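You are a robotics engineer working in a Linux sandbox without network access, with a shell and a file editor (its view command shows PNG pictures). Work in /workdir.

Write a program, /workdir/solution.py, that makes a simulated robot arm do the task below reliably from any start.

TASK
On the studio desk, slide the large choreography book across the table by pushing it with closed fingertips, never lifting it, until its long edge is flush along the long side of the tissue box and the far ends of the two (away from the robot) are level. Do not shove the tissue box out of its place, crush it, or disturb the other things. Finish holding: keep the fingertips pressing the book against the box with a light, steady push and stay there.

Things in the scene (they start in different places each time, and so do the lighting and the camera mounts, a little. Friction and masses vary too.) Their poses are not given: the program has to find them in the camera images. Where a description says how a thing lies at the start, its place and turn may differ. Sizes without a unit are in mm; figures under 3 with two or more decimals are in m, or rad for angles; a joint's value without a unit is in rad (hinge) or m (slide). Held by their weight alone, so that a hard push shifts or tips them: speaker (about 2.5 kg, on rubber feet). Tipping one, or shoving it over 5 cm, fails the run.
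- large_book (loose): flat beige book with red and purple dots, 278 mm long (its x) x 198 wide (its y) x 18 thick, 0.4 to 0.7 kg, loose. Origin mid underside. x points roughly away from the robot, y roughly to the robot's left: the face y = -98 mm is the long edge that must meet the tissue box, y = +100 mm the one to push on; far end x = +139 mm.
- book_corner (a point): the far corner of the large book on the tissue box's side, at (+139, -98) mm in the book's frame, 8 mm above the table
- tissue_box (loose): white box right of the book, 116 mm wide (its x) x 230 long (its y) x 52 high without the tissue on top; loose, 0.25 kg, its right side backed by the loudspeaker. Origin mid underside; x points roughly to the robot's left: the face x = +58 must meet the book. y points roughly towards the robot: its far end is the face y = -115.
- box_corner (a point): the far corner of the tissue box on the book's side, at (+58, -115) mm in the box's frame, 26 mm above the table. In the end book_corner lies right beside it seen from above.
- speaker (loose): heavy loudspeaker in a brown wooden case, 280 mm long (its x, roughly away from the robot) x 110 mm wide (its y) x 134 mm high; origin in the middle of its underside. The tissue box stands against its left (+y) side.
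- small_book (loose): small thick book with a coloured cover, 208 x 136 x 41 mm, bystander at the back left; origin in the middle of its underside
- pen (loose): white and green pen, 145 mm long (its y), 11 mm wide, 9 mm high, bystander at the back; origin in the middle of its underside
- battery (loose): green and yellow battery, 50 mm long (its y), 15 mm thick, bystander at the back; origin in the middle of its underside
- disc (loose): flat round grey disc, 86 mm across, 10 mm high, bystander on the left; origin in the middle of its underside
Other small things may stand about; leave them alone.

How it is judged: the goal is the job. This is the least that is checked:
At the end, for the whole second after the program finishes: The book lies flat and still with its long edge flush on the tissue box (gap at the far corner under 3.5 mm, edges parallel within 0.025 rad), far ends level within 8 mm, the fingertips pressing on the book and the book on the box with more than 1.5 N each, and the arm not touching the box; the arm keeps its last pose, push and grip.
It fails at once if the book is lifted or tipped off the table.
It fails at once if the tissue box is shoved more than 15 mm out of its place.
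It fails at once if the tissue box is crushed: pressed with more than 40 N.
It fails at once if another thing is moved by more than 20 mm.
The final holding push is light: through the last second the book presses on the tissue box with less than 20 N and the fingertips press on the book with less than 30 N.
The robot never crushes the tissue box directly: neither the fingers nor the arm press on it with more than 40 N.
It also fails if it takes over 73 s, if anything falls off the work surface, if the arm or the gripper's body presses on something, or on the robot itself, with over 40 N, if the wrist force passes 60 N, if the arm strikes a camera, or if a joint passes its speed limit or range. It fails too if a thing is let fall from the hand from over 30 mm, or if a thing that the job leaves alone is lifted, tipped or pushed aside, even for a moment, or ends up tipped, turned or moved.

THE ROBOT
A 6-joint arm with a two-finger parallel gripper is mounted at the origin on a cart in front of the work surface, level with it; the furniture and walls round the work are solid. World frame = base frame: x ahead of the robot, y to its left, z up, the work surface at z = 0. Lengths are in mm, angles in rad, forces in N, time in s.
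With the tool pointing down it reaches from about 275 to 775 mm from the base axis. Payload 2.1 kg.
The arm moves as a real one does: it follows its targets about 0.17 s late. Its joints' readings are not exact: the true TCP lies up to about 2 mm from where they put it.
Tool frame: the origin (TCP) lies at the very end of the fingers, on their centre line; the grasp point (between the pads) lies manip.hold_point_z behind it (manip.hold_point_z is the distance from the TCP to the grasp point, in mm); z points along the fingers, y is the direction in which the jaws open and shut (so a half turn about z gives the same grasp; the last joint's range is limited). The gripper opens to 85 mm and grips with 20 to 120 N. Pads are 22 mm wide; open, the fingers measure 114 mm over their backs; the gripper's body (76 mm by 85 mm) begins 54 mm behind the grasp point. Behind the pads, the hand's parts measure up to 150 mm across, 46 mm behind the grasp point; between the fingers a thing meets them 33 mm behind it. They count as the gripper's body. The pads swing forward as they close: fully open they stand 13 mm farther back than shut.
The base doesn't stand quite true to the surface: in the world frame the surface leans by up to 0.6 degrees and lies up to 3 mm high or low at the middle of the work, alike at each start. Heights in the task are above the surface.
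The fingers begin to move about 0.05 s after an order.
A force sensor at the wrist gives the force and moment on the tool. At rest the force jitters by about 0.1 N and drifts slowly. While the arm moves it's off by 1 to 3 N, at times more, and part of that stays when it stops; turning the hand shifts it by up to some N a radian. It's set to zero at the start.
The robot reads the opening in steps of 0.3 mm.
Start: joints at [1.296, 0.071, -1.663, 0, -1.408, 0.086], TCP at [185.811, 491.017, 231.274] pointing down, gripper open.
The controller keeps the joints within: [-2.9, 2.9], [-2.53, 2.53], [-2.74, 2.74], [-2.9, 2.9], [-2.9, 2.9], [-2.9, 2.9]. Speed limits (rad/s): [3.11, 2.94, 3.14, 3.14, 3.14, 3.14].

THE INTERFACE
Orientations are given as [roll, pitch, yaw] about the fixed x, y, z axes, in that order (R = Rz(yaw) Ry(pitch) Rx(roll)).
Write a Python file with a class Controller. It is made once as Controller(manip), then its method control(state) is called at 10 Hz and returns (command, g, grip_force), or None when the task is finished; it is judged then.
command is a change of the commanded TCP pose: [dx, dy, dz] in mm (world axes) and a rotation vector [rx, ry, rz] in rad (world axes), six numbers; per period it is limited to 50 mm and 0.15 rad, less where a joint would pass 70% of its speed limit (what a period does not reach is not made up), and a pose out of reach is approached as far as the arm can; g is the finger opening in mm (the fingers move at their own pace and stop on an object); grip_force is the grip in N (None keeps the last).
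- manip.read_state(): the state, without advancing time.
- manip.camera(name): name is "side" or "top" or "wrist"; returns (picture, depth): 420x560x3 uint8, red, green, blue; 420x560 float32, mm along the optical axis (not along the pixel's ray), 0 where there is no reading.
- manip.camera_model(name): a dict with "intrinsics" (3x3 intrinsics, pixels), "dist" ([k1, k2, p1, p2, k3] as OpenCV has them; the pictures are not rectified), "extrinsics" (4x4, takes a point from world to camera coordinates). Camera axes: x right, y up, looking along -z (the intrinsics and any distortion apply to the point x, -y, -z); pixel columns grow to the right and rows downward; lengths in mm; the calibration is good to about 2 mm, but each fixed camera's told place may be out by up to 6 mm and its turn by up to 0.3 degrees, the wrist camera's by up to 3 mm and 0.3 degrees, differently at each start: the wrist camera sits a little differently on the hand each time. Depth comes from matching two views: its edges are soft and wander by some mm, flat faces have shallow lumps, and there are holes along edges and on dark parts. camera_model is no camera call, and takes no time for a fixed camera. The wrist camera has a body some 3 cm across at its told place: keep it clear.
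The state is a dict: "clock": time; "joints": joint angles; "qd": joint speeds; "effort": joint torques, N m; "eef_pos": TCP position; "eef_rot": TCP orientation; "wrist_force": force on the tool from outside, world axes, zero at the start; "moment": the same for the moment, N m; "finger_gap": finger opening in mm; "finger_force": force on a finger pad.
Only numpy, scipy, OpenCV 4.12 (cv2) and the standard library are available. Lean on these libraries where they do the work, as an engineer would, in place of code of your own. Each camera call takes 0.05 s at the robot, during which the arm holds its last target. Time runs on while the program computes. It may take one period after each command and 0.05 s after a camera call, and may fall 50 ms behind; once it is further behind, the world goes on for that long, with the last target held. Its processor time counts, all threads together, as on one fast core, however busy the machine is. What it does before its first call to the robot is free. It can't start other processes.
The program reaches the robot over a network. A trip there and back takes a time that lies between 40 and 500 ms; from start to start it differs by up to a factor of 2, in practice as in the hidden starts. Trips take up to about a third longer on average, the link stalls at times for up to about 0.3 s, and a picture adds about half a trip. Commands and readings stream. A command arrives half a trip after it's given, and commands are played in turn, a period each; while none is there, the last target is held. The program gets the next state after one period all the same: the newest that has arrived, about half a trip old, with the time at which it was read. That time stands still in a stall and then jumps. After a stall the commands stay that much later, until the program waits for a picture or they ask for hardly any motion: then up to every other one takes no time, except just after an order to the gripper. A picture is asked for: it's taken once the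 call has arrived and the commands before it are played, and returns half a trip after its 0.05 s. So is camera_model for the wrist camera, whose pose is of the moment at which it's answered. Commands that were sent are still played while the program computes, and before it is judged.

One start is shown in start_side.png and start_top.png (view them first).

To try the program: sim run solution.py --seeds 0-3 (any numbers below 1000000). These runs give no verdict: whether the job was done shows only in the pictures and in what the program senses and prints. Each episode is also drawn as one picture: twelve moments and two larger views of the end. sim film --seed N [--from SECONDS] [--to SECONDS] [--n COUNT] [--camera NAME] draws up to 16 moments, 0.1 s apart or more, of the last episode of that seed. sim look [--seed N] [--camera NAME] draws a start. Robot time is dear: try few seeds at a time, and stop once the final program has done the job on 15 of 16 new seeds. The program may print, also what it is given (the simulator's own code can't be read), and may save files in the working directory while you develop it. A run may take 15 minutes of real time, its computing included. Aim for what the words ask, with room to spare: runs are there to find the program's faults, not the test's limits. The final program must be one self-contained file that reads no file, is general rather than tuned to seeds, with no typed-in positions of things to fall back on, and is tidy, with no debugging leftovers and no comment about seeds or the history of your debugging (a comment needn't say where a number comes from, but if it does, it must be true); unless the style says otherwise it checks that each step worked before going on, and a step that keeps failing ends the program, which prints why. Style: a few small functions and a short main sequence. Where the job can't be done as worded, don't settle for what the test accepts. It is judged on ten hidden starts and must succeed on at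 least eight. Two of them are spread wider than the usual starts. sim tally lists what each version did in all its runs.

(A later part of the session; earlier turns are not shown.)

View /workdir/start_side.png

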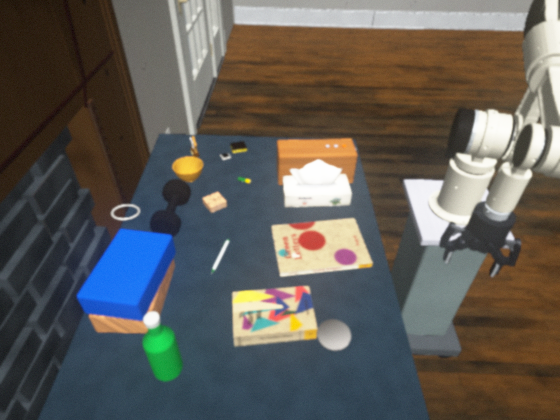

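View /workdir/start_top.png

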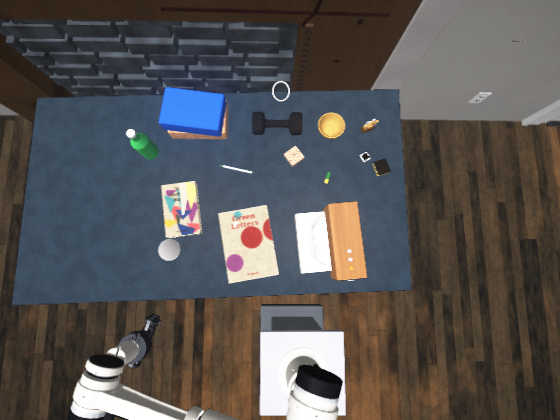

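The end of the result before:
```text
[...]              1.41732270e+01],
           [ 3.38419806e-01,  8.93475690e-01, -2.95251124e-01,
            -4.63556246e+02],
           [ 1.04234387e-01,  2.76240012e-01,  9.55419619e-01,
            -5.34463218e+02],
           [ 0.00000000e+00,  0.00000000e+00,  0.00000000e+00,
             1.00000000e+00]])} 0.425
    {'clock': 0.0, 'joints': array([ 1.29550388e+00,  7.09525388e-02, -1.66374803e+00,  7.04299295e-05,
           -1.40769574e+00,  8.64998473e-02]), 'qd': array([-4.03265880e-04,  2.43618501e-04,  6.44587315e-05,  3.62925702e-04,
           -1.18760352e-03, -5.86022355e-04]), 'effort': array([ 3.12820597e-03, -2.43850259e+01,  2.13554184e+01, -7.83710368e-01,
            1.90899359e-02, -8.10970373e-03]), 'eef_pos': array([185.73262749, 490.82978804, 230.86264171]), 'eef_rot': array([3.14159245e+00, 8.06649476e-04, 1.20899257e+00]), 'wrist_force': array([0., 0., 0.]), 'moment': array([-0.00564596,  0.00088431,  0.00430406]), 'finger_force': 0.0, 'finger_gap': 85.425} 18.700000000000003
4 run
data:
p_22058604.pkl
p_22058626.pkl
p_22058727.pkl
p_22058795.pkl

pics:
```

```bash
cd /workdir; cat > an.py <<'E'
import numpy as np, cv2, pickle, glob
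from scipy.spatial.transform import Rotation as Rot
def cloud(dep,m):
    v,u=np.indices(dep.shape)
    n=cv2.undistortPoints(np.stack([u,v],-1).reshape(-1,1,2).astype(np.float32),m['intrinsics'],m['dist']).reshape(*dep.shape,2)
    p=np.stack([n[...,0]*dep,-n[...,1]*dep,-dep],-1)
    T=np.linalg.inv(m['extrinsics'])
    return p@T[:3,:3].T+T[:3,3]
if __name__=='__main__':
  rows=[]
  for f in sorted(glob.glob('data/p_*.pkl')):
    d=pickle.load(open(f,'rb'))
    im,dep,m=d['top']; P=cloud(dep,m)
    h=cv2.applyColorMap(np.clip((P[...,2]+10)*3,0,255).astype(np.uint8),cv2.COLORMAP_TURBO); h[dep==0]=0
    rows.append(cv2.resize(np.hstack([im[130:320,130:420,::-1],h[130:320,130:420]]),None,fx=2,fy=2,interpolation=0))
    st=d['state'];R=Rot.from_euler('xyz',st['eef_rot']).as_matrix()
    T=np.linalg.inv(d['wrist'][2]['extrinsics']); print(R.T@(T[:3,3]-st['eef_pos']), (R.T@T[:3,:3]).round(3))
  cv2.imwrite('a.png',np.vstack(rows))
  cv2.imwrite('b.png',d['wrist'][0][...,::-1])
E
python3 an.py
```

View /workdir/a.png

View /workdir/b.png

```text
[  75.78247196  -14.18910776 -142.95494868] [[-0.     0.956  0.294]
 [ 1.     0.    -0.   ]
 [-0.     0.294 -0.956]]
[  75.78290647  -14.18479315 -142.96465985] [[-0.     0.956  0.294]
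 [ 1.     0.    -0.   ]
 [-0.     0.294 -0.956]]
[  75.78374681  -14.18623118 -142.96416167] [[-0.     0.956  0.294]
 [ 1.     0.    -0.   ]
 [-0.     0.294 -0.956]]
[  75.78460422  -14.18139842 -142.96149771] [[-0.     0.956  0.294]
 [ 1.     0.    -0.   ]
 [-0.     0.294 -0.956]]
```

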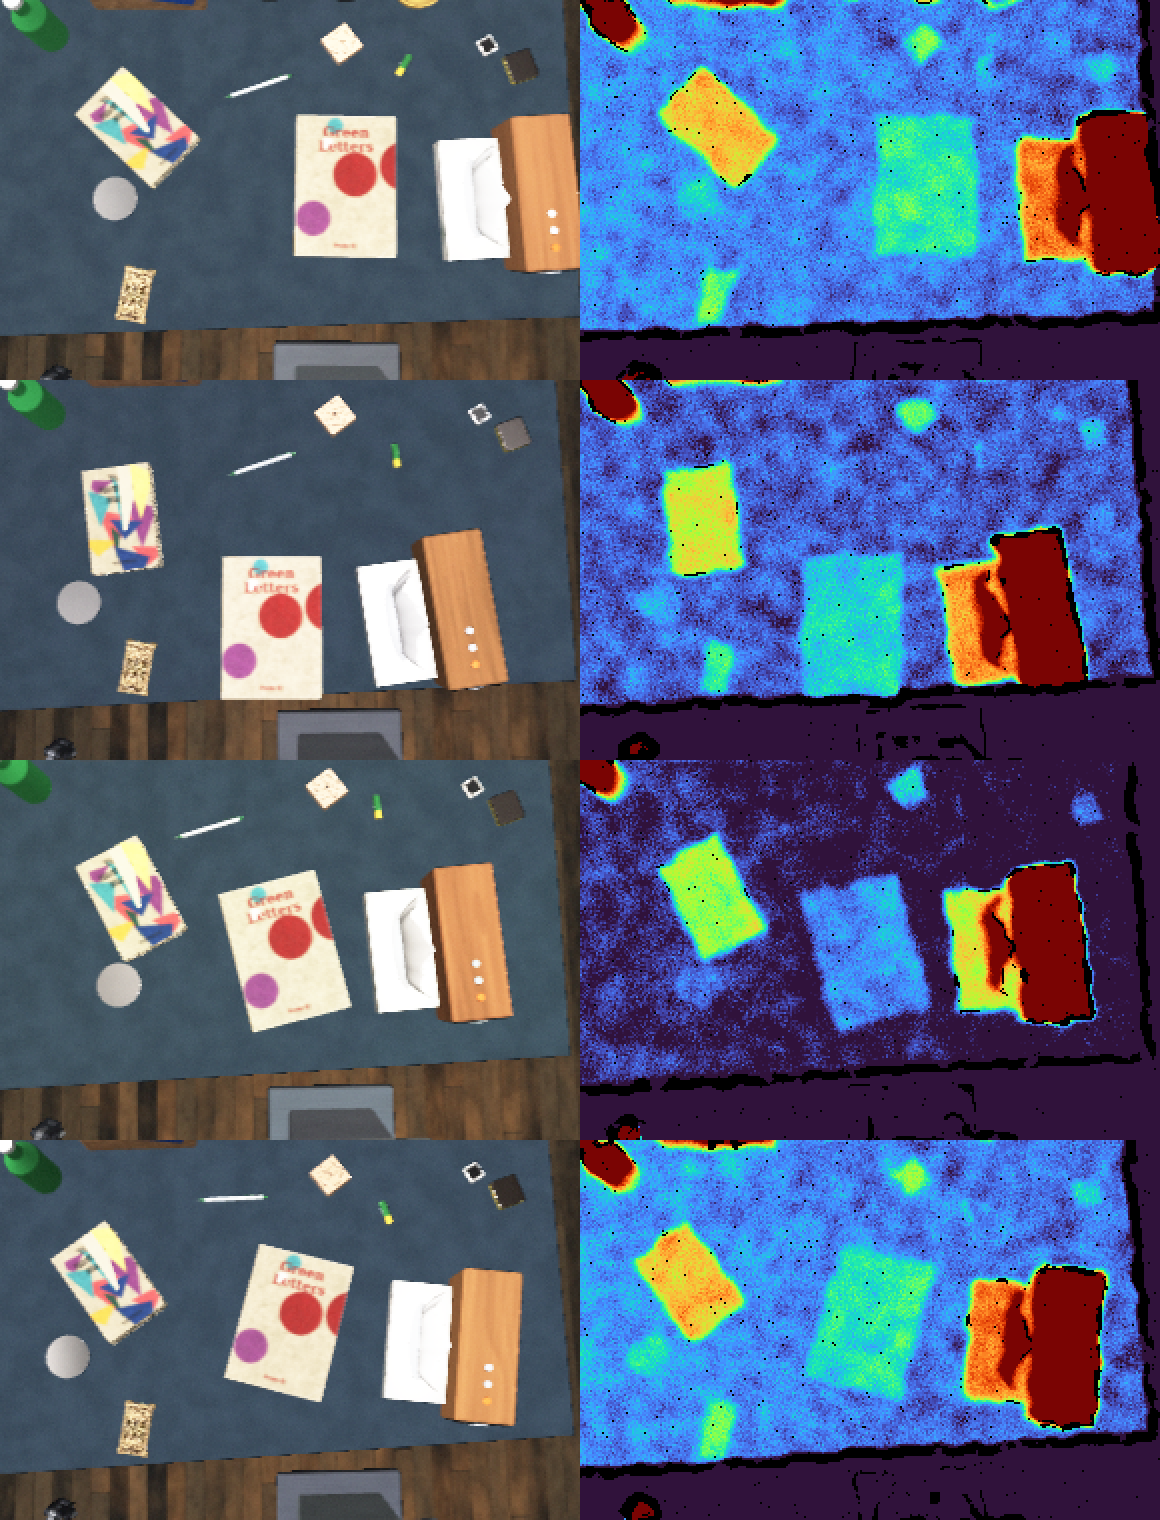

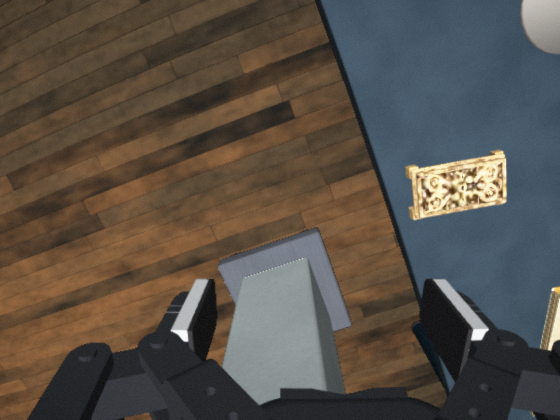

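```bash
cd /workdir; cat > probe2.py <<'E'
import numpy as np, pickle, time
class Controller:
    def __init__(s, m):
        s.m=m; s.n=0
    def control(s, st):
        d={'state':st}
        for c in ('top',):
            d[c]=s.m.camera(c)+(s.m.camera_model(c),)
        n=int(time.time()*1000%1e8); print(n)
        pickle.dump(d,open('data/p_%d.pkl'%n,'wb'))
        return None
E
sim run probe2.py --seeds 4-19 | grep -v peaks | tr '\n' ' '
cat > an2.py <<'E'
from an import *
r=[pickle.load(open(f,'rb'))['top'][0][110:320,130:430,::-1] for f in sorted(glob.glob('data/p_*.pkl'))]
cv2.imwrite('a.png',np.vstack([np.hstack(r[i:i+5]) for i in range(0,20,5)]))
E
python3 an2.py
```

View /workdir/a.png

```text
seed 4: ran (1.42 s)   printed:     22143833 seed 5: ran (1.42 s)   printed:     22143809 seed 6: ran (1.42 s)   printed:     22143851 seed 7: ran (1.44 s)   printed:     22143832 seed 8: ran (1.42 s)   printed:     22146880 seed 9: ran (1.42 s)   printed:     22146868 seed 10: ran (1.41 s)   printed:     22146900 seed 11: ran (1.42 s)   printed:     22146841 seed 12: ran (1.43 s)   printed:     22149900 seed 13: ran (1.42 s)   printed:     22149736 seed 14: ran (1.42 s)   printed:     22149813 seed 15: ran (1.42 s)   printed:     22149960 seed 16: ran (1.42 s)   printed:     22152692 seed 17: ran (1.41 s)   printed:     22152894 seed 18: ran (1.42 s)   printed:     22152752 seed 19: ran (1.57 s)   printed:     22152968 16 run
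```

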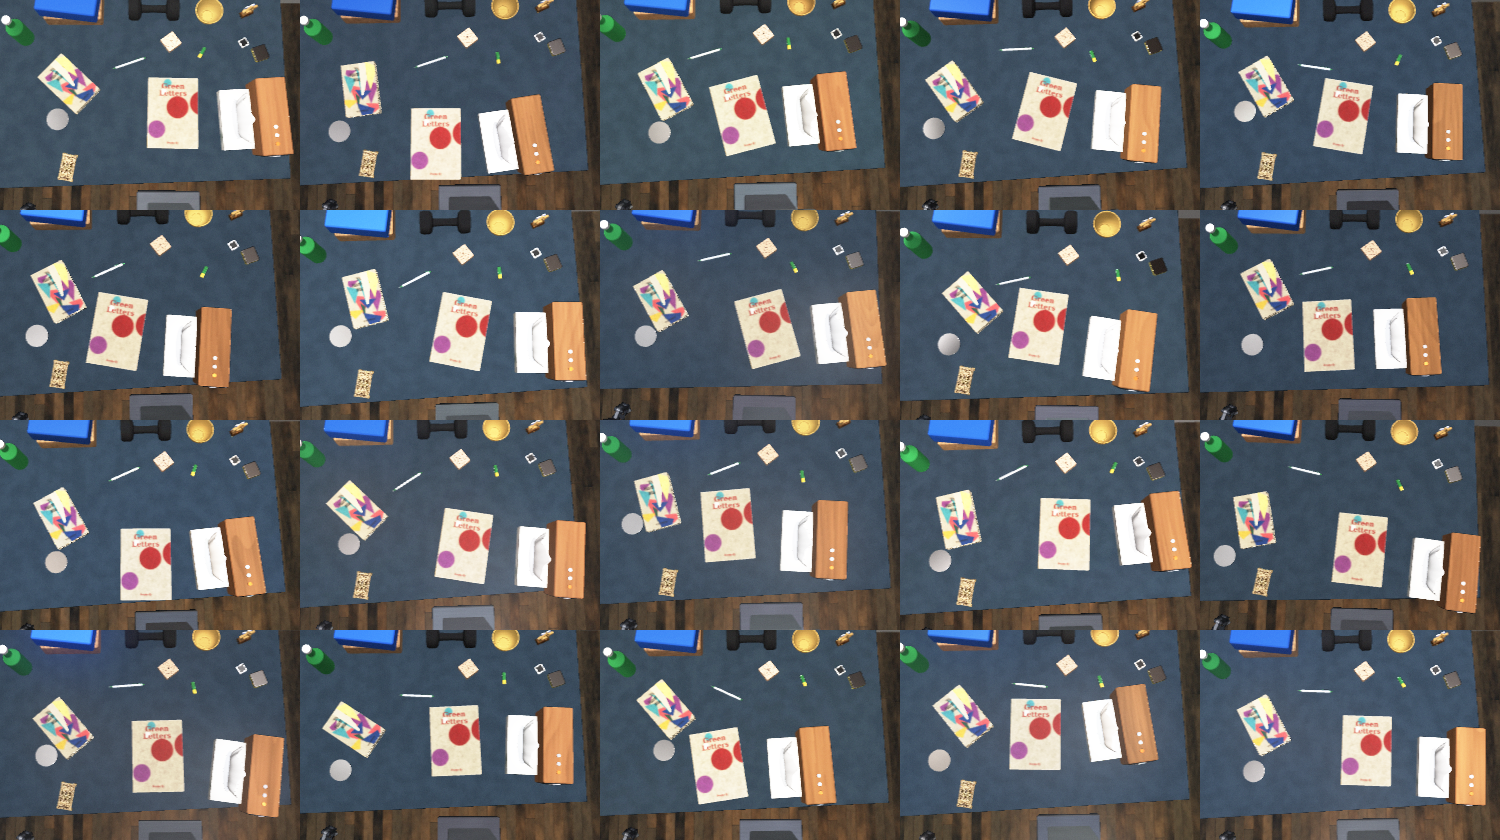

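```bash
cd /workdir; cat > vis.py <<'E'
import cv2
import numpy as np
from scipy.ndimage import map_coordinates
from scipy.optimize import least_squares
from scipy.spatial.transform import Rotation

# Things are blocks (length, width, height in mm). A pose is (x, y, yaw) of the
# middle, with the length pointing away from the robot for book and box alike.
BOOK = np.array([278.0, 198.0, 18.0])
BOX = np.array([230.0, 116.0, 52.0])
FAR, NEAR, LEFT, RIGHT = np.array([[1.0, 0], [-1, 0], [0, 1], [0, -1]])


class Failure(Exception):
    """A step did not work; the text says why."""


def turn(angle):
    c, s = np.cos(angle), np.sin(angle)
    return np.array([[c, -s], [s, c]])


def to_world(pose, points):
    return points @ turn(pose[2]).T + pose[:2]


def to_local(pose, points):
    return (points - pose[:2]) @ turn(pose[2])


class View:
    """One picture with its geometry and each pixel's height above the desk."""

    def __init__(self, manip, name):
        self.rgb, depth = manip.camera(name)
        model = manip.camera_model(name)
        self.matrix, self.dist = model["intrinsics"], model["dist"]
        self.to_camera = np.diag([1.0, -1.0, -1.0]) @ model["extrinsics"][:3]
        self.eye = np.linalg.inv(model["extrinsics"])[:3, 3]
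        rows, cols = np.indices(depth.shape, dtype=np.float32)
        rays = cv2.undistortPoints(np.dstack([cols, rows]).reshape(-1, 1, 2), self.matrix, self.dist)
        rays = np.dstack([rays.reshape(*depth.shape, 2), np.ones(depth.shape)])
        self.points = self.eye + (rays * depth[..., None]) @ self.to_camera[:, :3]
        self.points[depth == 0] = np.nan
        self.desk = fit_desk(self.points)
        self.height = self.points[..., 2] - self.points[..., :2] @ self.desk[:2] - self.desk[2]

    def sample(self, image, xy, z):
        """Values of an image at world places; NaN outside the picture."""
        points = np.c_[xy.reshape(-1, 2), np.full(xy.size // 2, z), np.ones(xy.size // 2)]
        pixels = cv2.projectPoints(points @ self.to_camera.T, np.zeros(3), np.zeros(3), self.matrix, self.dist)[0]
        values = map_coordinates(image.astype(np.float32), pixels[:, 0, ::-1].T, order=1, cval=np.nan)
        return values.reshape(xy.shape[:-1])


def fit_desk(points):
    """The desk as z = a x + b y + c: the most common level near z = 0 within reach."""
    points = points[::3, ::3].reshape(-1, 3)
    points = points[(np.abs(points[:, 2]) < 40) & (np.hypot(points[:, 0], points[:, 1]) < 900)]
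    if len(points) < 500:
        raise Failure("the desk is not in view")
    terms = np.c_[points[:, :2], np.ones(len(points))]
    plane = np.array([0, 0, np.percentile(points[:, 2], 15)])
    for band in (10, 8, 6, 5, 5):
        close = np.abs(points[:, 2] - terms @ plane) < band
        plane = np.linalg.lstsq(terms[close], points[close, 2], rcond=None)[0]
    return plane


def search(view, mask, size):
    """Rough pose of the rectangle that the mask fills best and stops at."""
    step = 5.0
    grid = np.stack(np.meshgrid(np.arange(150, 900, step), np.arange(-600, 600, step), indexing="ij"), -1)
    plan = np.nan_to_num(view.sample(mask, grid, size[2]))
    offsets = step * np.moveaxis(np.mgrid[-40:41, -40:41], 0, -1)
    best = (0.0, None)
    for yaw in np.arange(-0.75, 0.76, 0.05):
        outside = (np.abs(offsets @ turn(yaw)) - size[:2] / 2).max(-1)
        kernel = ((outside < 0) * 2.0 - (outside < 15)) / (outside < 0).sum()
        score = cv2.filter2D(plan, -1, kernel)
        cell = np.unravel_index(score.argmax(), score.shape)
        if score[cell] > best[0]:
            best = (score[cell], np.r_[grid[cell], yaw])
    return best


def edge_points(view, pose, size, side, span):
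    """Where the bright block meets the dark desk, within span of one expected side."""
    along = np.array([-side[1], side[0]])
    half_length = abs(along @ size[:2]) / 2 - 10
    middle = side * size[:2] / 2
    face_seen = (to_local(pose, view.eye[:2]) - middle) @ side > 0
    z = 0.0 if face_seen else size[2]
    base = middle + np.linspace(-half_length, half_length, 40)[:, None] * along
    offsets = np.arange(-span, span + 0.1, 0.5)
    places = to_world(pose, base[:, None] + offsets[:, None] * side)
    light = view.sample(view.rgb.max(2), places, z)
    hidden = view.sample(cv2.dilate(np.uint8(view.height > size[2] + 30), np.ones((5, 5))), places, z)
    found = []
    for start, profile, covered in zip(base, light, hidden):
        dark, bright = profile[-3:].mean(), profile[:3].mean()
        if covered.max() == 0 and bright > 1.4 * dark:
            level = (dark + bright) / 2
            i = np.flatnonzero(profile >= level)[-1]
            if i + 1 < len(offsets):
                found.append(start + side * np.interp(level, profile[[i + 1, i]], offsets[[i + 1, i]]))
    return to_world(pose, np.reshape(found, (-1, 2)))


def refine(view, pose, size, sides):
    """Fit the block's outline to the edges in the picture; None if too little is seen."""
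    for span in (25, 12, 9):
        edges = [edge_points(view, pose, size, side, span) for side in sides]
        points = np.vstack(edges)
        normals = np.repeat(sides, [len(edge) for edge in edges], axis=0)

        def misfit(p):
            return (to_local(p, points) * normals).sum(1) - np.abs(normals) @ size[:2] / 2

        if np.abs(normals).sum(0).min() < 8:
            return None
        pose = least_squares(misfit, pose, loss="soft_l1", x_scale=[1, 1, 0.01]).x
    good = np.abs(misfit(pose)) < 3
    DBG[:] = [(len(e), round(float(np.median(misfit(pose)[(normals==s).all(1)])),1) if len(e) else 0) for e,s in zip(edges,sides)]
    return pose if np.abs(normals[good]).sum(0).min() >= 8 else None
DBG=[]

def find_things(view):
    """Poses of the book and the tissue box, told apart by height and colour."""
    _, saturation, value = cv2.split(cv2.cvtColor(view.rgb, cv2.COLOR_RGB2HSV))
    bright = value > 1.4 * np.median(value[np.abs(view.height) < 5])
    poses = []
    for name, mask, size, sides in (
        ("book", bright & (view.height > 8) & (view.height < 30), BOOK, [FAR, NEAR, LEFT, RIGHT]),
        ("tissue box", bright & (saturation < 45) & (view.height > 35) & (view.height < 125), BOX, [FAR, NEAR, LEFT]),
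    ):
        score, pose = search(view, mask, size)
        pose = refine(view, pose, size, sides) if score > 0.5 else None
        print(name, round(score,2), DBG)
        if pose is None:
            raise Failure(f"the {name} was not found")
        poses.append(pose)
    return poses
E
cat > an3.py <<'E'
from vis import *
import pickle,glob,time
class M:
    def __init__(s,d): s.d=d
    def camera(s,n): return s.d[n][:2]
    def camera_model(s,n): return s.d[n][2]
if __name__=='__main__':
  np.set_printoptions(precision=2,suppress=True)
  out=[]
  for f in sorted(glob.glob('data/p_*.pkl')):
    t=time.time();v=View(M(pickle.load(open(f,'rb'))),'top');t1=time.time()
    b,x=find_things(v)
    goal=np.r_[to_world(x,np.array([115-139,58+99])),x[2]]
    l=to_local(goal,b[:2])
    out.append(f"{f} {b} {x} rel {l} {b[2]-x[2]:.2f} ang {np.degrees(np.arctan2(*l)-0):.0f} {np.degrees(np.arctan2(*l)+(b[2]-x[2])/2):.0f} {v.desk*[1e3,1e3,1]} {t1-t:.2f} {time.time()-t1:.2f}")
  print('\n'.join(out))
E
python3 an3.py
```

```text
book 0.94 [(40, -0.0), (40, -0.1), (40, -0.1), (40, -0.2)]
tissue box 0.9 [(40, -0.3), (40, -0.1), (40, 0.2)]
book 0.92 [(40, 0.6), (40, 0.7), (40, -0.7), (40, -0.8)]
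tissue box 0.9 [(40, -0.1), (40, -0.1), (40, 0.0)]
book 0.92 [(40, -0.2), (40, -0.2), (40, -0.8), (40, -0.9)]
tissue box 0.89 [(40, -0.5), (38, -0.5), (40, -0.1)]
book 0.91 [(40, 0.3), (40, 0.3), (40, -0.5), (40, -0.4)]
tissue box 0.92 [(40, -0.0), (40, 0.1), (40, -0.1)]
book 0.89 [(40, -0.5), (40, -0.4), (40, -1.2), (40, -1.1)]
tissue box 0.93 [(40, -0.6), (37, -0.5), (40, -0.0)]
book 0.92 [(40, -0.3), (40, -0.3), (40, -1.1), (40, -1.0)]
tissue box 0.9 [(40, -0.5), (40, -0.5), (40, -0.1)]
book 0.92 [(40, -0.6), (40, -0.5), (40, -0.8), (40, -0.8)]
tissue box 0.89 [(39, -0.8), (39, -0.8), (40, -0.1)]
book 0.93 [(40, -0.2), (40, -0.0), (40, -0.5), (40, -0.4)]
tissue box 0.89 [(40, -0.3), (40, -0.1), (40, -0.0)]
book 0.93 [(40, -0.3), (40, -0.2), (40, -0.8), (40, -0.8)]
tissue box 0.92 [(39, -0.3), (40, -0.3), (40, -0.0)]
book 0.91 [(40, 0.1), (40, 0.2), (40, -1.1), (40, -1.0)]
tissue box 0.92 [(39, -0.1), (40, 0.1), (40, -0.0)]
book 0.93 [(40, 0.1), (40, -0.1), (40, -0.8), (40, -0.4)]
tissue box 0.92 [(40, -0.2), (39, 0.0), (40, 0.1)]
book 0.93 [(40, -0.4), (40, -0.4), (40, -0.7), (40, -0.6)]
tissue box 0.91 [(39, -0.9), (40, -0.7), (40, 0.2)]
book 0.94 [(40, 0.3), (40, 0.3), (40, -0.8), (40, -0.7)]
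tissue box 0.91 [(40, -0.2), (40, -0.1), (40, -0.0)]
book 0.94 [(40, -0.0), (40, 0.1), (40, -0.4), (40, -0.6)]
tissue box 0.91 [(39, -0.3), (39, -0.1), (40, 0.0)]
book 0.93 [(40, -0.5), (40, -0.5), (40, -0.9), (40, -0.9)]
tissue box 0.86 [(40, -0.8), (40, -0.7), (40, 0.0)]
book 0.93 [(40, -0.2), (40, -0.3), (40, -0.8), (40, -0.8)]
tissue box 0.92 [(40, -0.3), (38, -0.2), (40, 0.0)]
book 0.93 [(40, -0.1), (40, 0.1), (40, -0.7), (40, -0.6)]
tissue box 0.92 [(39, -0.2), (40, -0.2), (40, -0.0)]
book 0.9 [(40, -0.6), (40, -0.7), (40, -1.4), (40, -1.5)]
tissue box 0.89 [(40, -0.7), (40, -0.8), (40, 0.0)]
book 0.95 [(40, -0.2), (40, -0.1), (40, -1.0), (40, -0.8)]
tissue box 0.9 [(40, -0.4), (39, -0.4), (40, 0.0)]
book 0.92 [(40, -0.5), (40, -0.5), (40, -0.9), (40, -0.9)]
tissue box 0.91 [(38, -0.7), (40, -0.5), (40, 0.0)]
data/p_22058604.pkl [559.43  23.99  -0.02] [ 532.56 -221.51    0.06] rel [66.55 86.27] -0.08 ang 38 35 [1.11 4.44 2.5 ] 0.04 0.34
data/p_22058626.pkl [418.32 158.12  -0.01] [425.69 -85.93   0.14] rel [50.69 85.69] -0.15 ang 31 26 [ 0.28  0.61 -1.09] 0.03 0.31
data/p_22058727.pkl [517.12 128.13   0.24] [ 512.05 -100.77    0.08] rel [47.86 70.7 ] 0.15 ang 34 39 [ -0.84   8.22 -11.53] 0.02 0.31
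data/p_22058795.pkl [549.76 122.97  -0.28] [ 500.53 -128.95   -0.13] rel [41.32 99.1 ] -0.15 ang 23 18 [1.92 6.02 1.93] 0.02 0.31
data/p_22143809.pkl [538.03 125.2   -0.19] [ 498.47 -148.5    -0.07] rel [ 44.56 118.78] -0.12 ang 21 17 [ 3.43  4.96 -3.38] 0.02 0.32
data/p_22143832.pkl [503.01 204.04  -0.18] [442.09 -37.68  -0.08] rel [65.57 88.79] -0.10 ang 36 34 [ 3.3   3.01 -8.52] 0.02 0.31
data/p_22143833.pkl [530.55  53.96  -0.22] [ 477.07 -217.75   -0.04] rel [ 67.52 116.49] -0.19 ang 30 25 [ 0.14  5.69 -7.18] 0.02 0.31
data/p_22143851.pkl [513.24  22.47   0.29] [ 500.61 -227.7     0.12] rel [65.7 90. ] 0.17 ang 36 41 [ 3.54  1.   -2.79] 0.02 0.31
data/p_22146841.pkl [547.08 145.46  -0.14] [462.32 -97.92  -0.14] rel [73.46 95.93] 0.01 ang 37 38 [-1.6   3.61 -5.53] 0.02 0.31
data/p_22146868.pkl [498.76 201.65   0.06] [485.75 -42.04   0.04] rel [47.1  85.95] 0.02 ang 29 29 [ 1.69  2.88 -7.67] 0.02 0.31
data/p_22146880.pkl [430.01 109.56  -0.02] [ 444.69 -140.08    0.09] rel [30.86 92.98] -0.11 ang 18 15 [ 0.2   3.17 -3.72] 0.02 0.31
data/p_22146900.pkl [488.51  26.69  -0.18] [ 434.43 -245.71   -0.11] rel [ 49.23 119.57] -0.07 ang 22 20 [ 0.42  9.22 -4.51] 0.02 0.31
data/p_22149736.pkl [571.21 197.91   0.07] [500.97 -70.01  -0.07] rel [ 74.39 115.35] 0.14 ang 33 37 [ 7.15  6.06 -4.96] 0.02 0.31
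data/p_22149813.pkl [555.67  50.82  -0.06] [ 546.82 -216.76    0.08] rel [ 54.48 108.99] -0.14 ang 27 23 [ -0.77   3.75 -12.91] 0.02 0.31
data/p_22149900.pkl [481.6   51.59  -0.08] [ 410.71 -213.5    -0.1 ] rel [ 67.59 113.92] 0.02 ang 31 31 [ 1.91  7.63 -0.8 ] 0.02 0.31
data/p_22149960.pkl [496.3   78.97   0.01] [ 434.36 -191.57   -0.14] rel [ 48.35 119.47] 0.15 ang 22 26 [-0.1   7.65 -1.28] 0.02 0.31
data/p_22152692.pkl [542.88  79.94   0.04] [ 521.53 -187.03   -0.05] rel [ 32.75 110.68] 0.09 ang 16 19 [ 1.77  2.2  -0.88] 0.02 0.31
data/p_22152752.pkl [458.51 241.11   0.15] [447.48 -16.69   0.06] rel [50.12 99.71] 0.09 ang 27 29 [ 0.06  7.59 -4.38] 0.02 0.31
data/p_22152894.pkl [563.87 162.19  -0.03] [571.48 -96.81   0.12] rel [ 47.36 101.06] -0.15 ang 25 21 [ 0.94  6.33 -6.38] 0.02 0.31
data/p_22152968.pkl [520.84  36.96  -0.05] [ 448.51 -226.79   -0.07] rel [ 76.73 111.36] 0.02 ang 35 35 [2.59 6.22 0.59] 0.02 0.31
```

```bash
cd /workdir; cat > arm.py <<'E'


class Arm:
    """Turns hand poses (x, y, z, yaw; pointing down) into commands, one per period."""

    def __init__(self, manip):
        self.manip = manip
        self.target = self.pose()

    def pose(self):
        state = self.manip.read_state()
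        return np.r_[state["eef_pos"], state["eef_rot"][2]]

    def move(self, goal, speed):
        """Straight move that starts and stops smoothly, at a mean speed in mm/s."""
        start, way = self.target, goal - self.target
        seconds = max(np.linalg.norm(way[:3]) / speed, abs(way[3]) / TURN_SPEED)
        count = int(np.ceil(seconds / PERIOD)) + 1
        shares = (1 - np.cos(np.pi * np.arange(1, count + 1) / count)) / 2
        yield from self.follow(start + shares[:, None] * way)

    def follow(self, poses):
        for pose in poses:
            step, self.target = pose - self.target, pose
            yield np.r_[step[:3], 0, 0, step[3]]

    def settle(self):
        """Wait until every command is played and the arm rests; return a fresh state."""
        yield from self.follow([self.target] * 4)
        self.manip.camera_model("wrist")  # answered only after the queued commands
        return self.manip.read_state()
E
cat vis.py arm.py > exp1.py; cat >> exp1.py <<'E'
PERIOD=0.1; TURN_SPEED=0.7
import pickle,time
np.set_printoptions(precision=2,suppress=True,linewidth=200)
class Rec:
    def __init__(s,m): s.m=m; s.d={}; s.all=[]
    def camera(s,n):
        r=s.m.camera(n); s.r=r; return r
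    def camera_model(s,n):
        r=s.m.camera_model(n); s.all.append({n:s.r+(r,),'state':s.m.read_state()}); return r
def script(m):
    rec=Rec(m); a=Arm(m)
    book,box=find_things(View(rec,'top')); print(book,box)
    yield from a.move(np.r_[to_world(book,np.array([0,20])),230,book[2]+np.pi/2],200)
    st=yield from a.settle(); print(st['clock'],a.pose()-a.target, st['eef_rot'])
    w=View(rec,'wrist'); b2=refine(w,book,BOOK,[FAR,NEAR,LEFT,RIGHT]); print('wrist',b2,DBG,w.desk*[1e3,1e3,1], w.desk@np.r_[book[:2],1])
    off=b2-book; book=b2; box=box+off
    p=to_world(book,np.array([20,99+25]))
    yield from a.move(np.r_[p,60,book[2]+np.pi/2],150)
    yield from a.settle(); w2=View(rec,'wrist'); print('desk at finger',w.desk@np.r_[p,1],w2.desk@np.r_[p,1])
    z=8
    yield from a.move(np.r_[p,z,book[2]+np.pi/2],60)
    st=yield from a.settle(); f0=st['wrist_force']; View(rec,'wrist'); View(rec,'side')
    for i in range(16):
        yield from a.move(a.target-[0,0,0.8,0],20)
        st=yield from a.settle(); print(' z',a.target[2].round(1),st['eef_pos'][2].round(2),st['wrist_force']-f0)
        if st['wrist_force'][2]-f0[2]>6: break
    yield from a.move(a.target+[0,0,9,0],30)
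    yield from a.move(np.r_[to_world(book,np.array([20,99+11])),a.target[2:]],30)
    goal=np.r_[to_world(box,np.array([115-139,58+99])),box[2]]
    def look():
        nonlocal book
        st=yield from a.settle()
        b=refine(View(rec,'top'),book-off,BOOK,[FAR,NEAR,LEFT,RIGHT])
        book=b+off
        print(round(st['clock'],1),'rel',to_local(goal,book[:2]),round(book[2]-goal[2],3),'finger',to_local(book,st['eef_pos'][:2]),round(a.target[3]-np.pi/2-book[2],3),'F',(st['wrist_force']-f0)[:2]@turn(book[2]),DBG)
    yield from look()
    for ang in (0,0.6,0.8,1.0):
        yield from a.move(a.target+np.r_[turn(book[2])@[-np.sin(ang),-np.cos(ang)]*12,0,0],25)
        yield from look()
    for i in range(8):
        g=to_local(goal,book[:2])[1]
        if g<5: break
        yield from a.move(a.target+np.r_[turn(goal[2])@[0,-min(15,g-4)],0,0],25)
        yield from look()
    for i in range(22):
        yield from a.move(a.target+np.r_[turn(goal[2])@[0,-.7],0,0],25)
        st=yield from a.settle(); f=(st['wrist_force']-f0)[:2]@turn(goal[2]); print('  ',to_local(goal,a.target[:2]),to_local(goal,st['eef_pos'][:2]),f)
        if f[1]>14: break
    yield from look()
    for i in range(3):
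        yield from look()
    pickle.dump(rec.all,open('data/e_%d.pkl'%(time.time()*1000%1e8),'wb'))
class Controller:
    def __init__(s,m): s.g=script(m)
    def control(s,st):
        c=next(s.g,None)
        return None if c is None else (c,0,60)
E
sim run exp1.py --seeds 0-1; ls pics data | tail
```

```text
seed 0: stopped at 29.54 s: the program stopped with an error, or used up its computing time (29.54 s, 1.42 s of it while the program computed)
  peaks (forces smoothed over 0.04 s; joint_speed as a share of its limit): {'wrist_N': 12.09, 'joint_speed': 0.25}
  printed:
    Traceback (most recent call last):
      File "/workdir/exp1.py", line 230, in control
        c=next(s.g,None)
      File "/workdir/exp1.py", line 218, in script
        yield from look()
      File "/workdir/exp1.py", line 208, in look
        book=b+off
             ~^~~~
    TypeError: unsupported operand type(s) for +: 'NoneType' and 'float'
    book 0.93 [(40, -0.0), (40, -0.2), (40, -0.1), (40, -0.3)]
    tissue box 0.9 [(40, -0.3), (40, -0.1), (40, 0.2)]
    [559.42  23.99  -0.02] [ 532.57 -221.48    0.06]
    4.05 [-0.04  0.56  0.66  0.  ] [ 3.14 -0.    1.56]
    wrist [554.79  21.56  -0.02] [(40, -1.4), (40, -1.3), (40, -0.6), (27, -1.2)] [-5.24  4.23 -1.5 ] -4.329885004474551
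    desk at finger -3.9129663133441692 -2.8746772986585802
     z 7.2 7.59 [ 0.03 -0.63  0.11]
     z 6.4 6.79 [ 0.01 -0.47  0.29]
     z 5.6 5.99 [-0.26 -1.07  0.42]
     z 4.8 5.18 [-0.1  -0.87  0.47]
     z 4.0 4.38 [-0.53 -0.86  0.18]
     z 3.2 3.59 [-0.2  -0.9  -0.09]
     z 2.4 2.78 [ 0.01 -0.77  0.1 ]
     z 1.6 1.98 [-0.28 -0.69 -0.05]
     z 0.8 1.17 [-0.22 -0.73 -0.18]
     z 0.0 0.38 [-0.46 -0.85  0.08]
     z -0.8 -0.43 [-0.55 -0.89  0.19]
     z -1.6 -1.22 [-0.45 -0.77  0.28]
     z -2.4 -2.02 [-0.6  -0.39 -0.07]
     z -3.2 -2.73 [-0.64 -0.59  2.38]
     z -4.0 -2.79 [-3.69 -1.24 11.55]
    19.6 rel [64.77 85.24] -0.078 finger [ 20.44 111.71] -0.002 F [0.01 1.16] [(40, -0.1), (38, -0.0), (8, 1.0), (40, 0.4)]
    20.9 rel [62.46 73.39] -0.094 finger [ 20.01 111.87] 0.013 F [0.16 1.48] [(40, 0.1), (29, 0.1), (7, 0.5), (40, 0.1)]
    22.4 rel [57.88 63.33] -0.069 finger [ 19.7  111.85] -0.012 F [0.85 0.53] [(40, -0.1), (40, -0.0), (3, 0.1), (40, -0.0)]
    23.7 rel [51.78 54.91] -0.037 finger [ 20.36 111.78] -0.044 F [0.46 0.49] [(40, 0.2), (38, 0.1), (12, 0.6), (40, 0.2)]
    25.0 rel [46.25 47.69] -0.001 finger [ 19.49 112.06] -0.079 F [0.45 0.42] [(40, 0.1), (40, 0.2), (13, 0.3), (40, 0.1)]
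    26.5 rel [44.38 33.33] -0.018 finger [ 19.32 111.82] -0.063 F [-0.46  0.7 ] [(40, 0.1), (40, -0.0), (6, 0.5), (40, 0.1)]
    27.9 rel [42.27 18.83] -0.034 finger [ 19.59 111.71] -0.046 F [-0.38  0.41] [(40, 0.0), (38, 0.1), (3, -0.4), (37, -0.0)]
seed 1: ran (34.5 s, 1.9 s of it while the program computed)
  peaks (forces smoothed over 0.04 s; joint_speed as a share of its limit): {'wrist_N': 13.9, 'joint_speed': 0.31}
  printed:
    book 0.92 [(40, -0.2), (40, -0.2), (40, -0.8), (40, -0.8)]
    tissue box 0.91 [(40, -0.5), (39, -0.4), (40, -0.1)]
    [517.13 128.13   0.24] [ 512.05 -100.76    0.08]
    3.45 [-0.15  0.6   0.63  0.  ] [ 3.14 -0.    1.81]
    wrist [518.01 118.47   0.23] [(40, -1.4), (40, -1.1), (40, -0.9), (26, -2.0)] [-2.01  2.92  1.24] 0.5757731083215742
    desk at finger 0.9287296961330276 -0.18842670896829095
     z 7.2 7.6 [-0.01 -0.08  0.22]
     z 6.4 6.79 [-0.22  0.13  0.03]
     z 5.6 5.99 [0.   0.29 0.38]
     z 4.8 5.19 [-0.49  0.38  0.18]
     z 4.0 4.39 [-0.33  0.34 -0.21]
     z 3.2 3.59 [-0.2   0.22 -0.22]
     z 2.4 2.79 [-0.27 -0.14 -0.17]
     z 1.6 1.99 [-0.31  0.47  0.27]
     z 0.8 1.19 [-0.18  0.08  0.24]
     z 0.0 0.39 [-0.05  0.46 -0.12]
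     z -0.8 -0.42 [-0.36  0.7  -0.29]
     z -1.6 -1.22 [-0.19  0.22 -0.15]
     z -2.4 -2.01 [-0.58  0.42 -0.41]
     z -3.2 -2.37 [-2.   -0.01  7.42]
    18.2 rel [45.44 69.79] 0.154 finger [ 20.23 111.63] 0.001 F [0.29 2.98] [(40, -0.2), (40, -0.1), (17, -1.2), (40, -0.4)]
    19.6 rel [46.26 57.83] 0.143 finger [ 20.01 111.63] 0.011 F [0.42 3.43] [(40, -0.2), (40, -0.2), (18, -1.1), (40, -0.3)]
    20.9 rel [43.63 47.07] 0.168 finger [ 20.26 111.43] -0.014 F [1.15 2.17] [(40, -0.3), (40, -0.2), (17, -0.9), (40, -0.3)]
    22.1 rel [40.19 37.35] 0.201 finger [ 20.42 111.46] -0.047 F [1.63 2.49] [(40, -0.3), (40, -0.2), (17, -1.2), (40, -0.3)]
    23.4 rel [32.75 29.81] 0.204 finger [ 19.86 111.32] -0.049 F [4.22 5.72] [(40, -0.3), (40, -0.1), (18, -0.9), (29, -0.5)]
    24.8 rel [22.23 14.93] 0.094 finger [ 18.17 112.15] 0.061 F [4.17 9.52] [(40, -0.3), (40, -0.3), (17, -0.3), (6, -0.8)]
    26.1 rel [14.89  4.1 ] 0.025 finger [ 17.45 112.58] 0.13 F [2.78 7.33] [(40, -0.3), (40, -0.3), (18, -0.3), (6, -0.9)]
       [ 29.09 115.38] [ 29.59 116.39] [2.92 7.59]
       [ 29.09 114.68] [ 29.61 115.7 ] [2.62 7.41]
       [ 29.09 113.98] [ 29.62 115.01] [2.77 7.43]
       [ 29.09 113.28] [ 29.66 114.45] [3.08 8.73]
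       [ 29.09 112.58] [ 29.7  114.28] [ 2.7  12.19]
       [ 29.09 111.88] [ 29.6  113.98] [ 1.39 14.24]
    30.8 rel [13.06  1.63] 0.007 finger [ 17.37 112.23] 0.147 F [ 1.87 14.37] [(40, -0.2), (40, -0.1), (17, -0.4), (6, -0.8)]
    31.5 rel [13.05  1.64] 0.008 finger [ 17.43 112.21] 0.147 F [ 1.77 14.29] [(40, -0.2), (40, -0.2), (18, -0.3), (7, -0.9)]
    32.2 rel [13.06  1.58] 0.007 finger [ 17.38 112.27] 0.147 F [ 1.56 14.26] [(40, -0.2), (40, -0.2), (17, -0.4), (6, -0.8)]
    32.9 rel [13.07  1.58] 0.007 finger [ 17.34 112.27] 0.147 F [ 1.65 14.13] [(40, -0.2), (40, -0.2), (17, -0.4), (6, -0.9)]
seed 0 drawn, picture: /workdir/pics/film_22_0.png
seed 1 drawn, picture: /workdir/pics/film_22_1.png
2 run
p_22149900.pkl
p_22149960.pkl
p_22152692.pkl
p_22152752.pkl
p_22152894.pkl
p_22152968.pkl

pics:
film_22_0.png
film_22_1.png
```

View /workdir/pics/film_22_1.png

```bash
cd /workdir; cat > an4.py <<'E'
import pickle,glob,cv2,numpy as np,sys
a=pickle.load(open(sorted(glob.glob('data/e_*.pkl'))[-1],'rb'))
ims=[[v for k,v in d.items() if k!='state'][0][0][...,::-1] for d in a]
cv2.imwrite('a.png',np.vstack([np.hstack([ims[1],ims[3],ims[4]]),np.hstack([cv2.resize(ims[i][140:350,140:420],None,fx=2,fy=2) for i in (5,9,-1)])]))
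E
python3 an4.py
```

View /workdir/a.png

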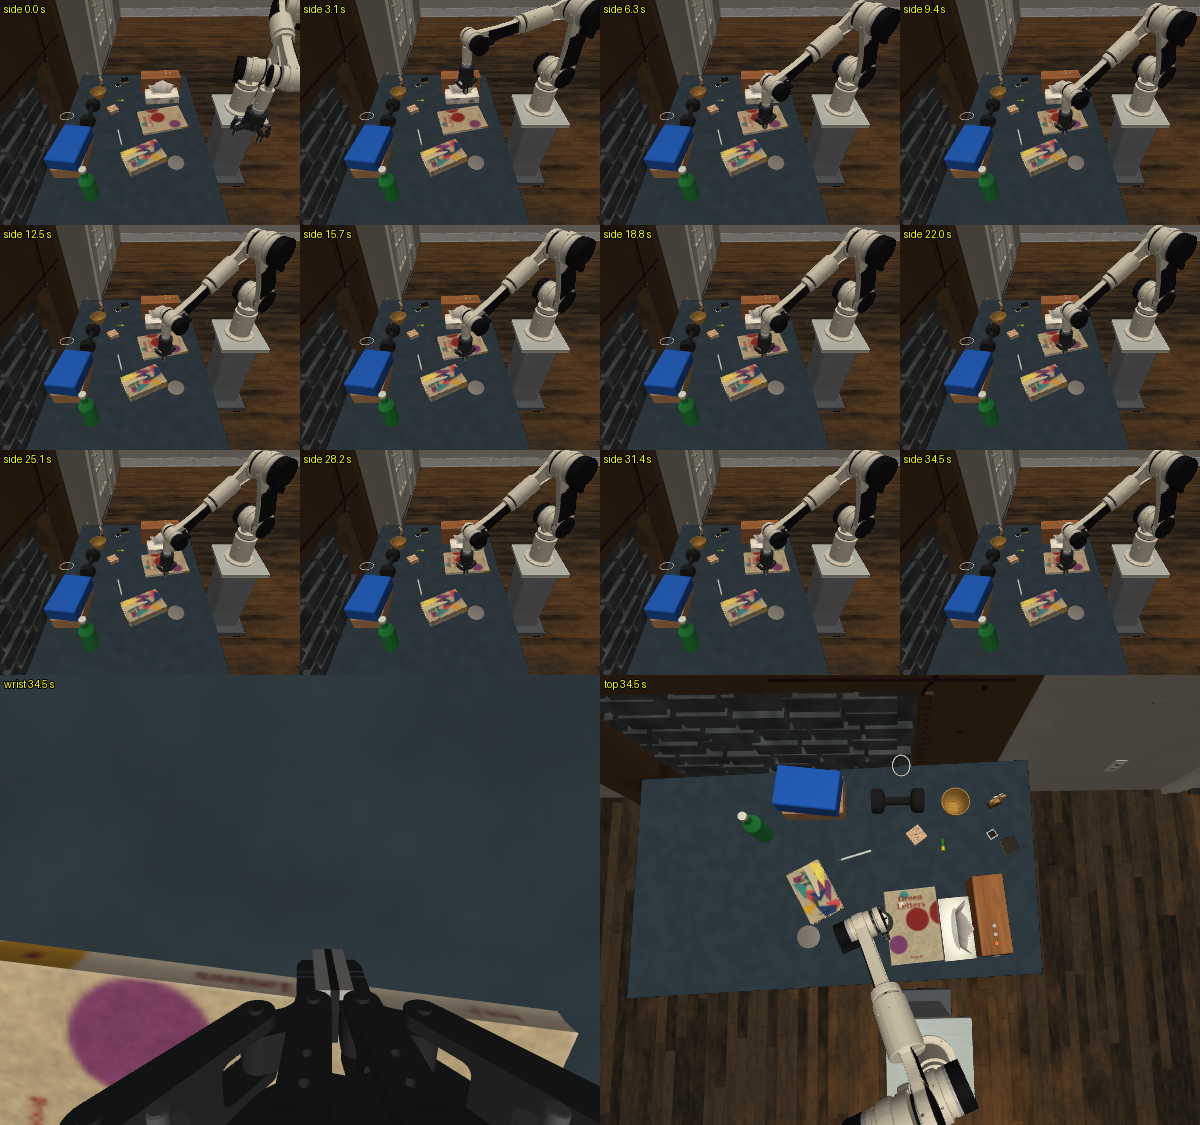

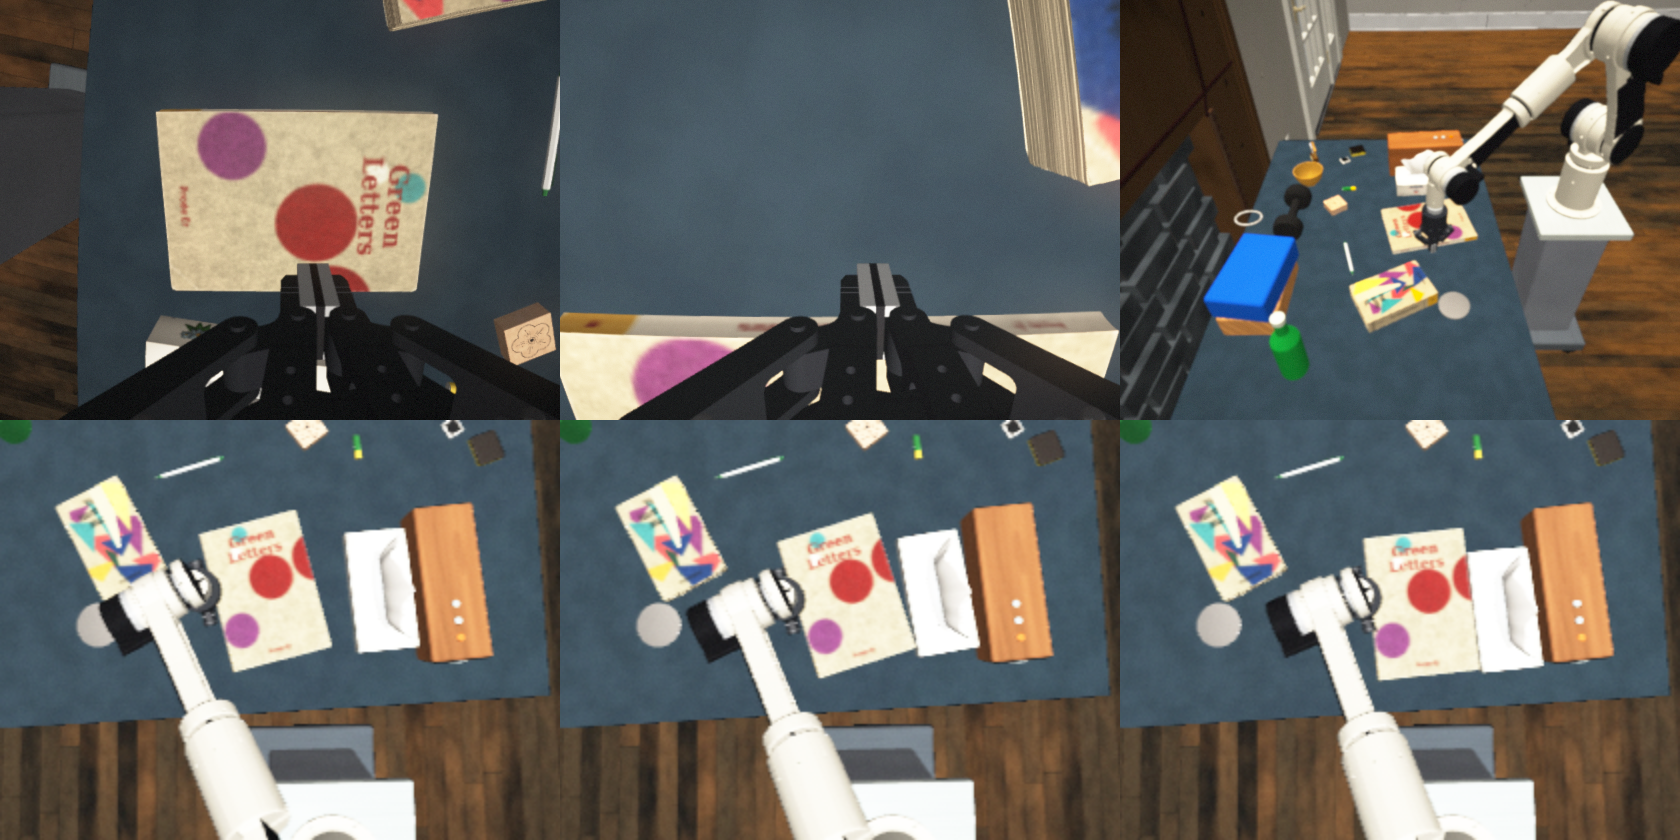

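```bash
cd /workdir; cat > an5.py <<'E'
from an3 import *
a=pickle.load(open(sorted(glob.glob('data/e_*.pkl'))[-1],'rb'))
v=View(M(a[1]),'wrist'); b=refine(v,np.array([517,120,.23]),BOOK,[FAR,NEAR,LEFT,RIGHT])
h=cv2.applyColorMap(np.clip(np.nan_to_num(v.height+5)*8,0,255).astype(np.uint8),cv2.COLORMAP_TURBO); h[np.isnan(v.height)]=0
out=(np.abs(to_local(b,v.points[...,:2]))-BOOK[:2]/2).max(-1)
im=v.rgb[...,::-1].copy(); im[(v.height>5)&(v.height<150)&(out>7)]=(0,255,0)
cv2.imwrite('a.png',np.hstack([im,h]))
E
python3 an5.py
```

View /workdir/a.png

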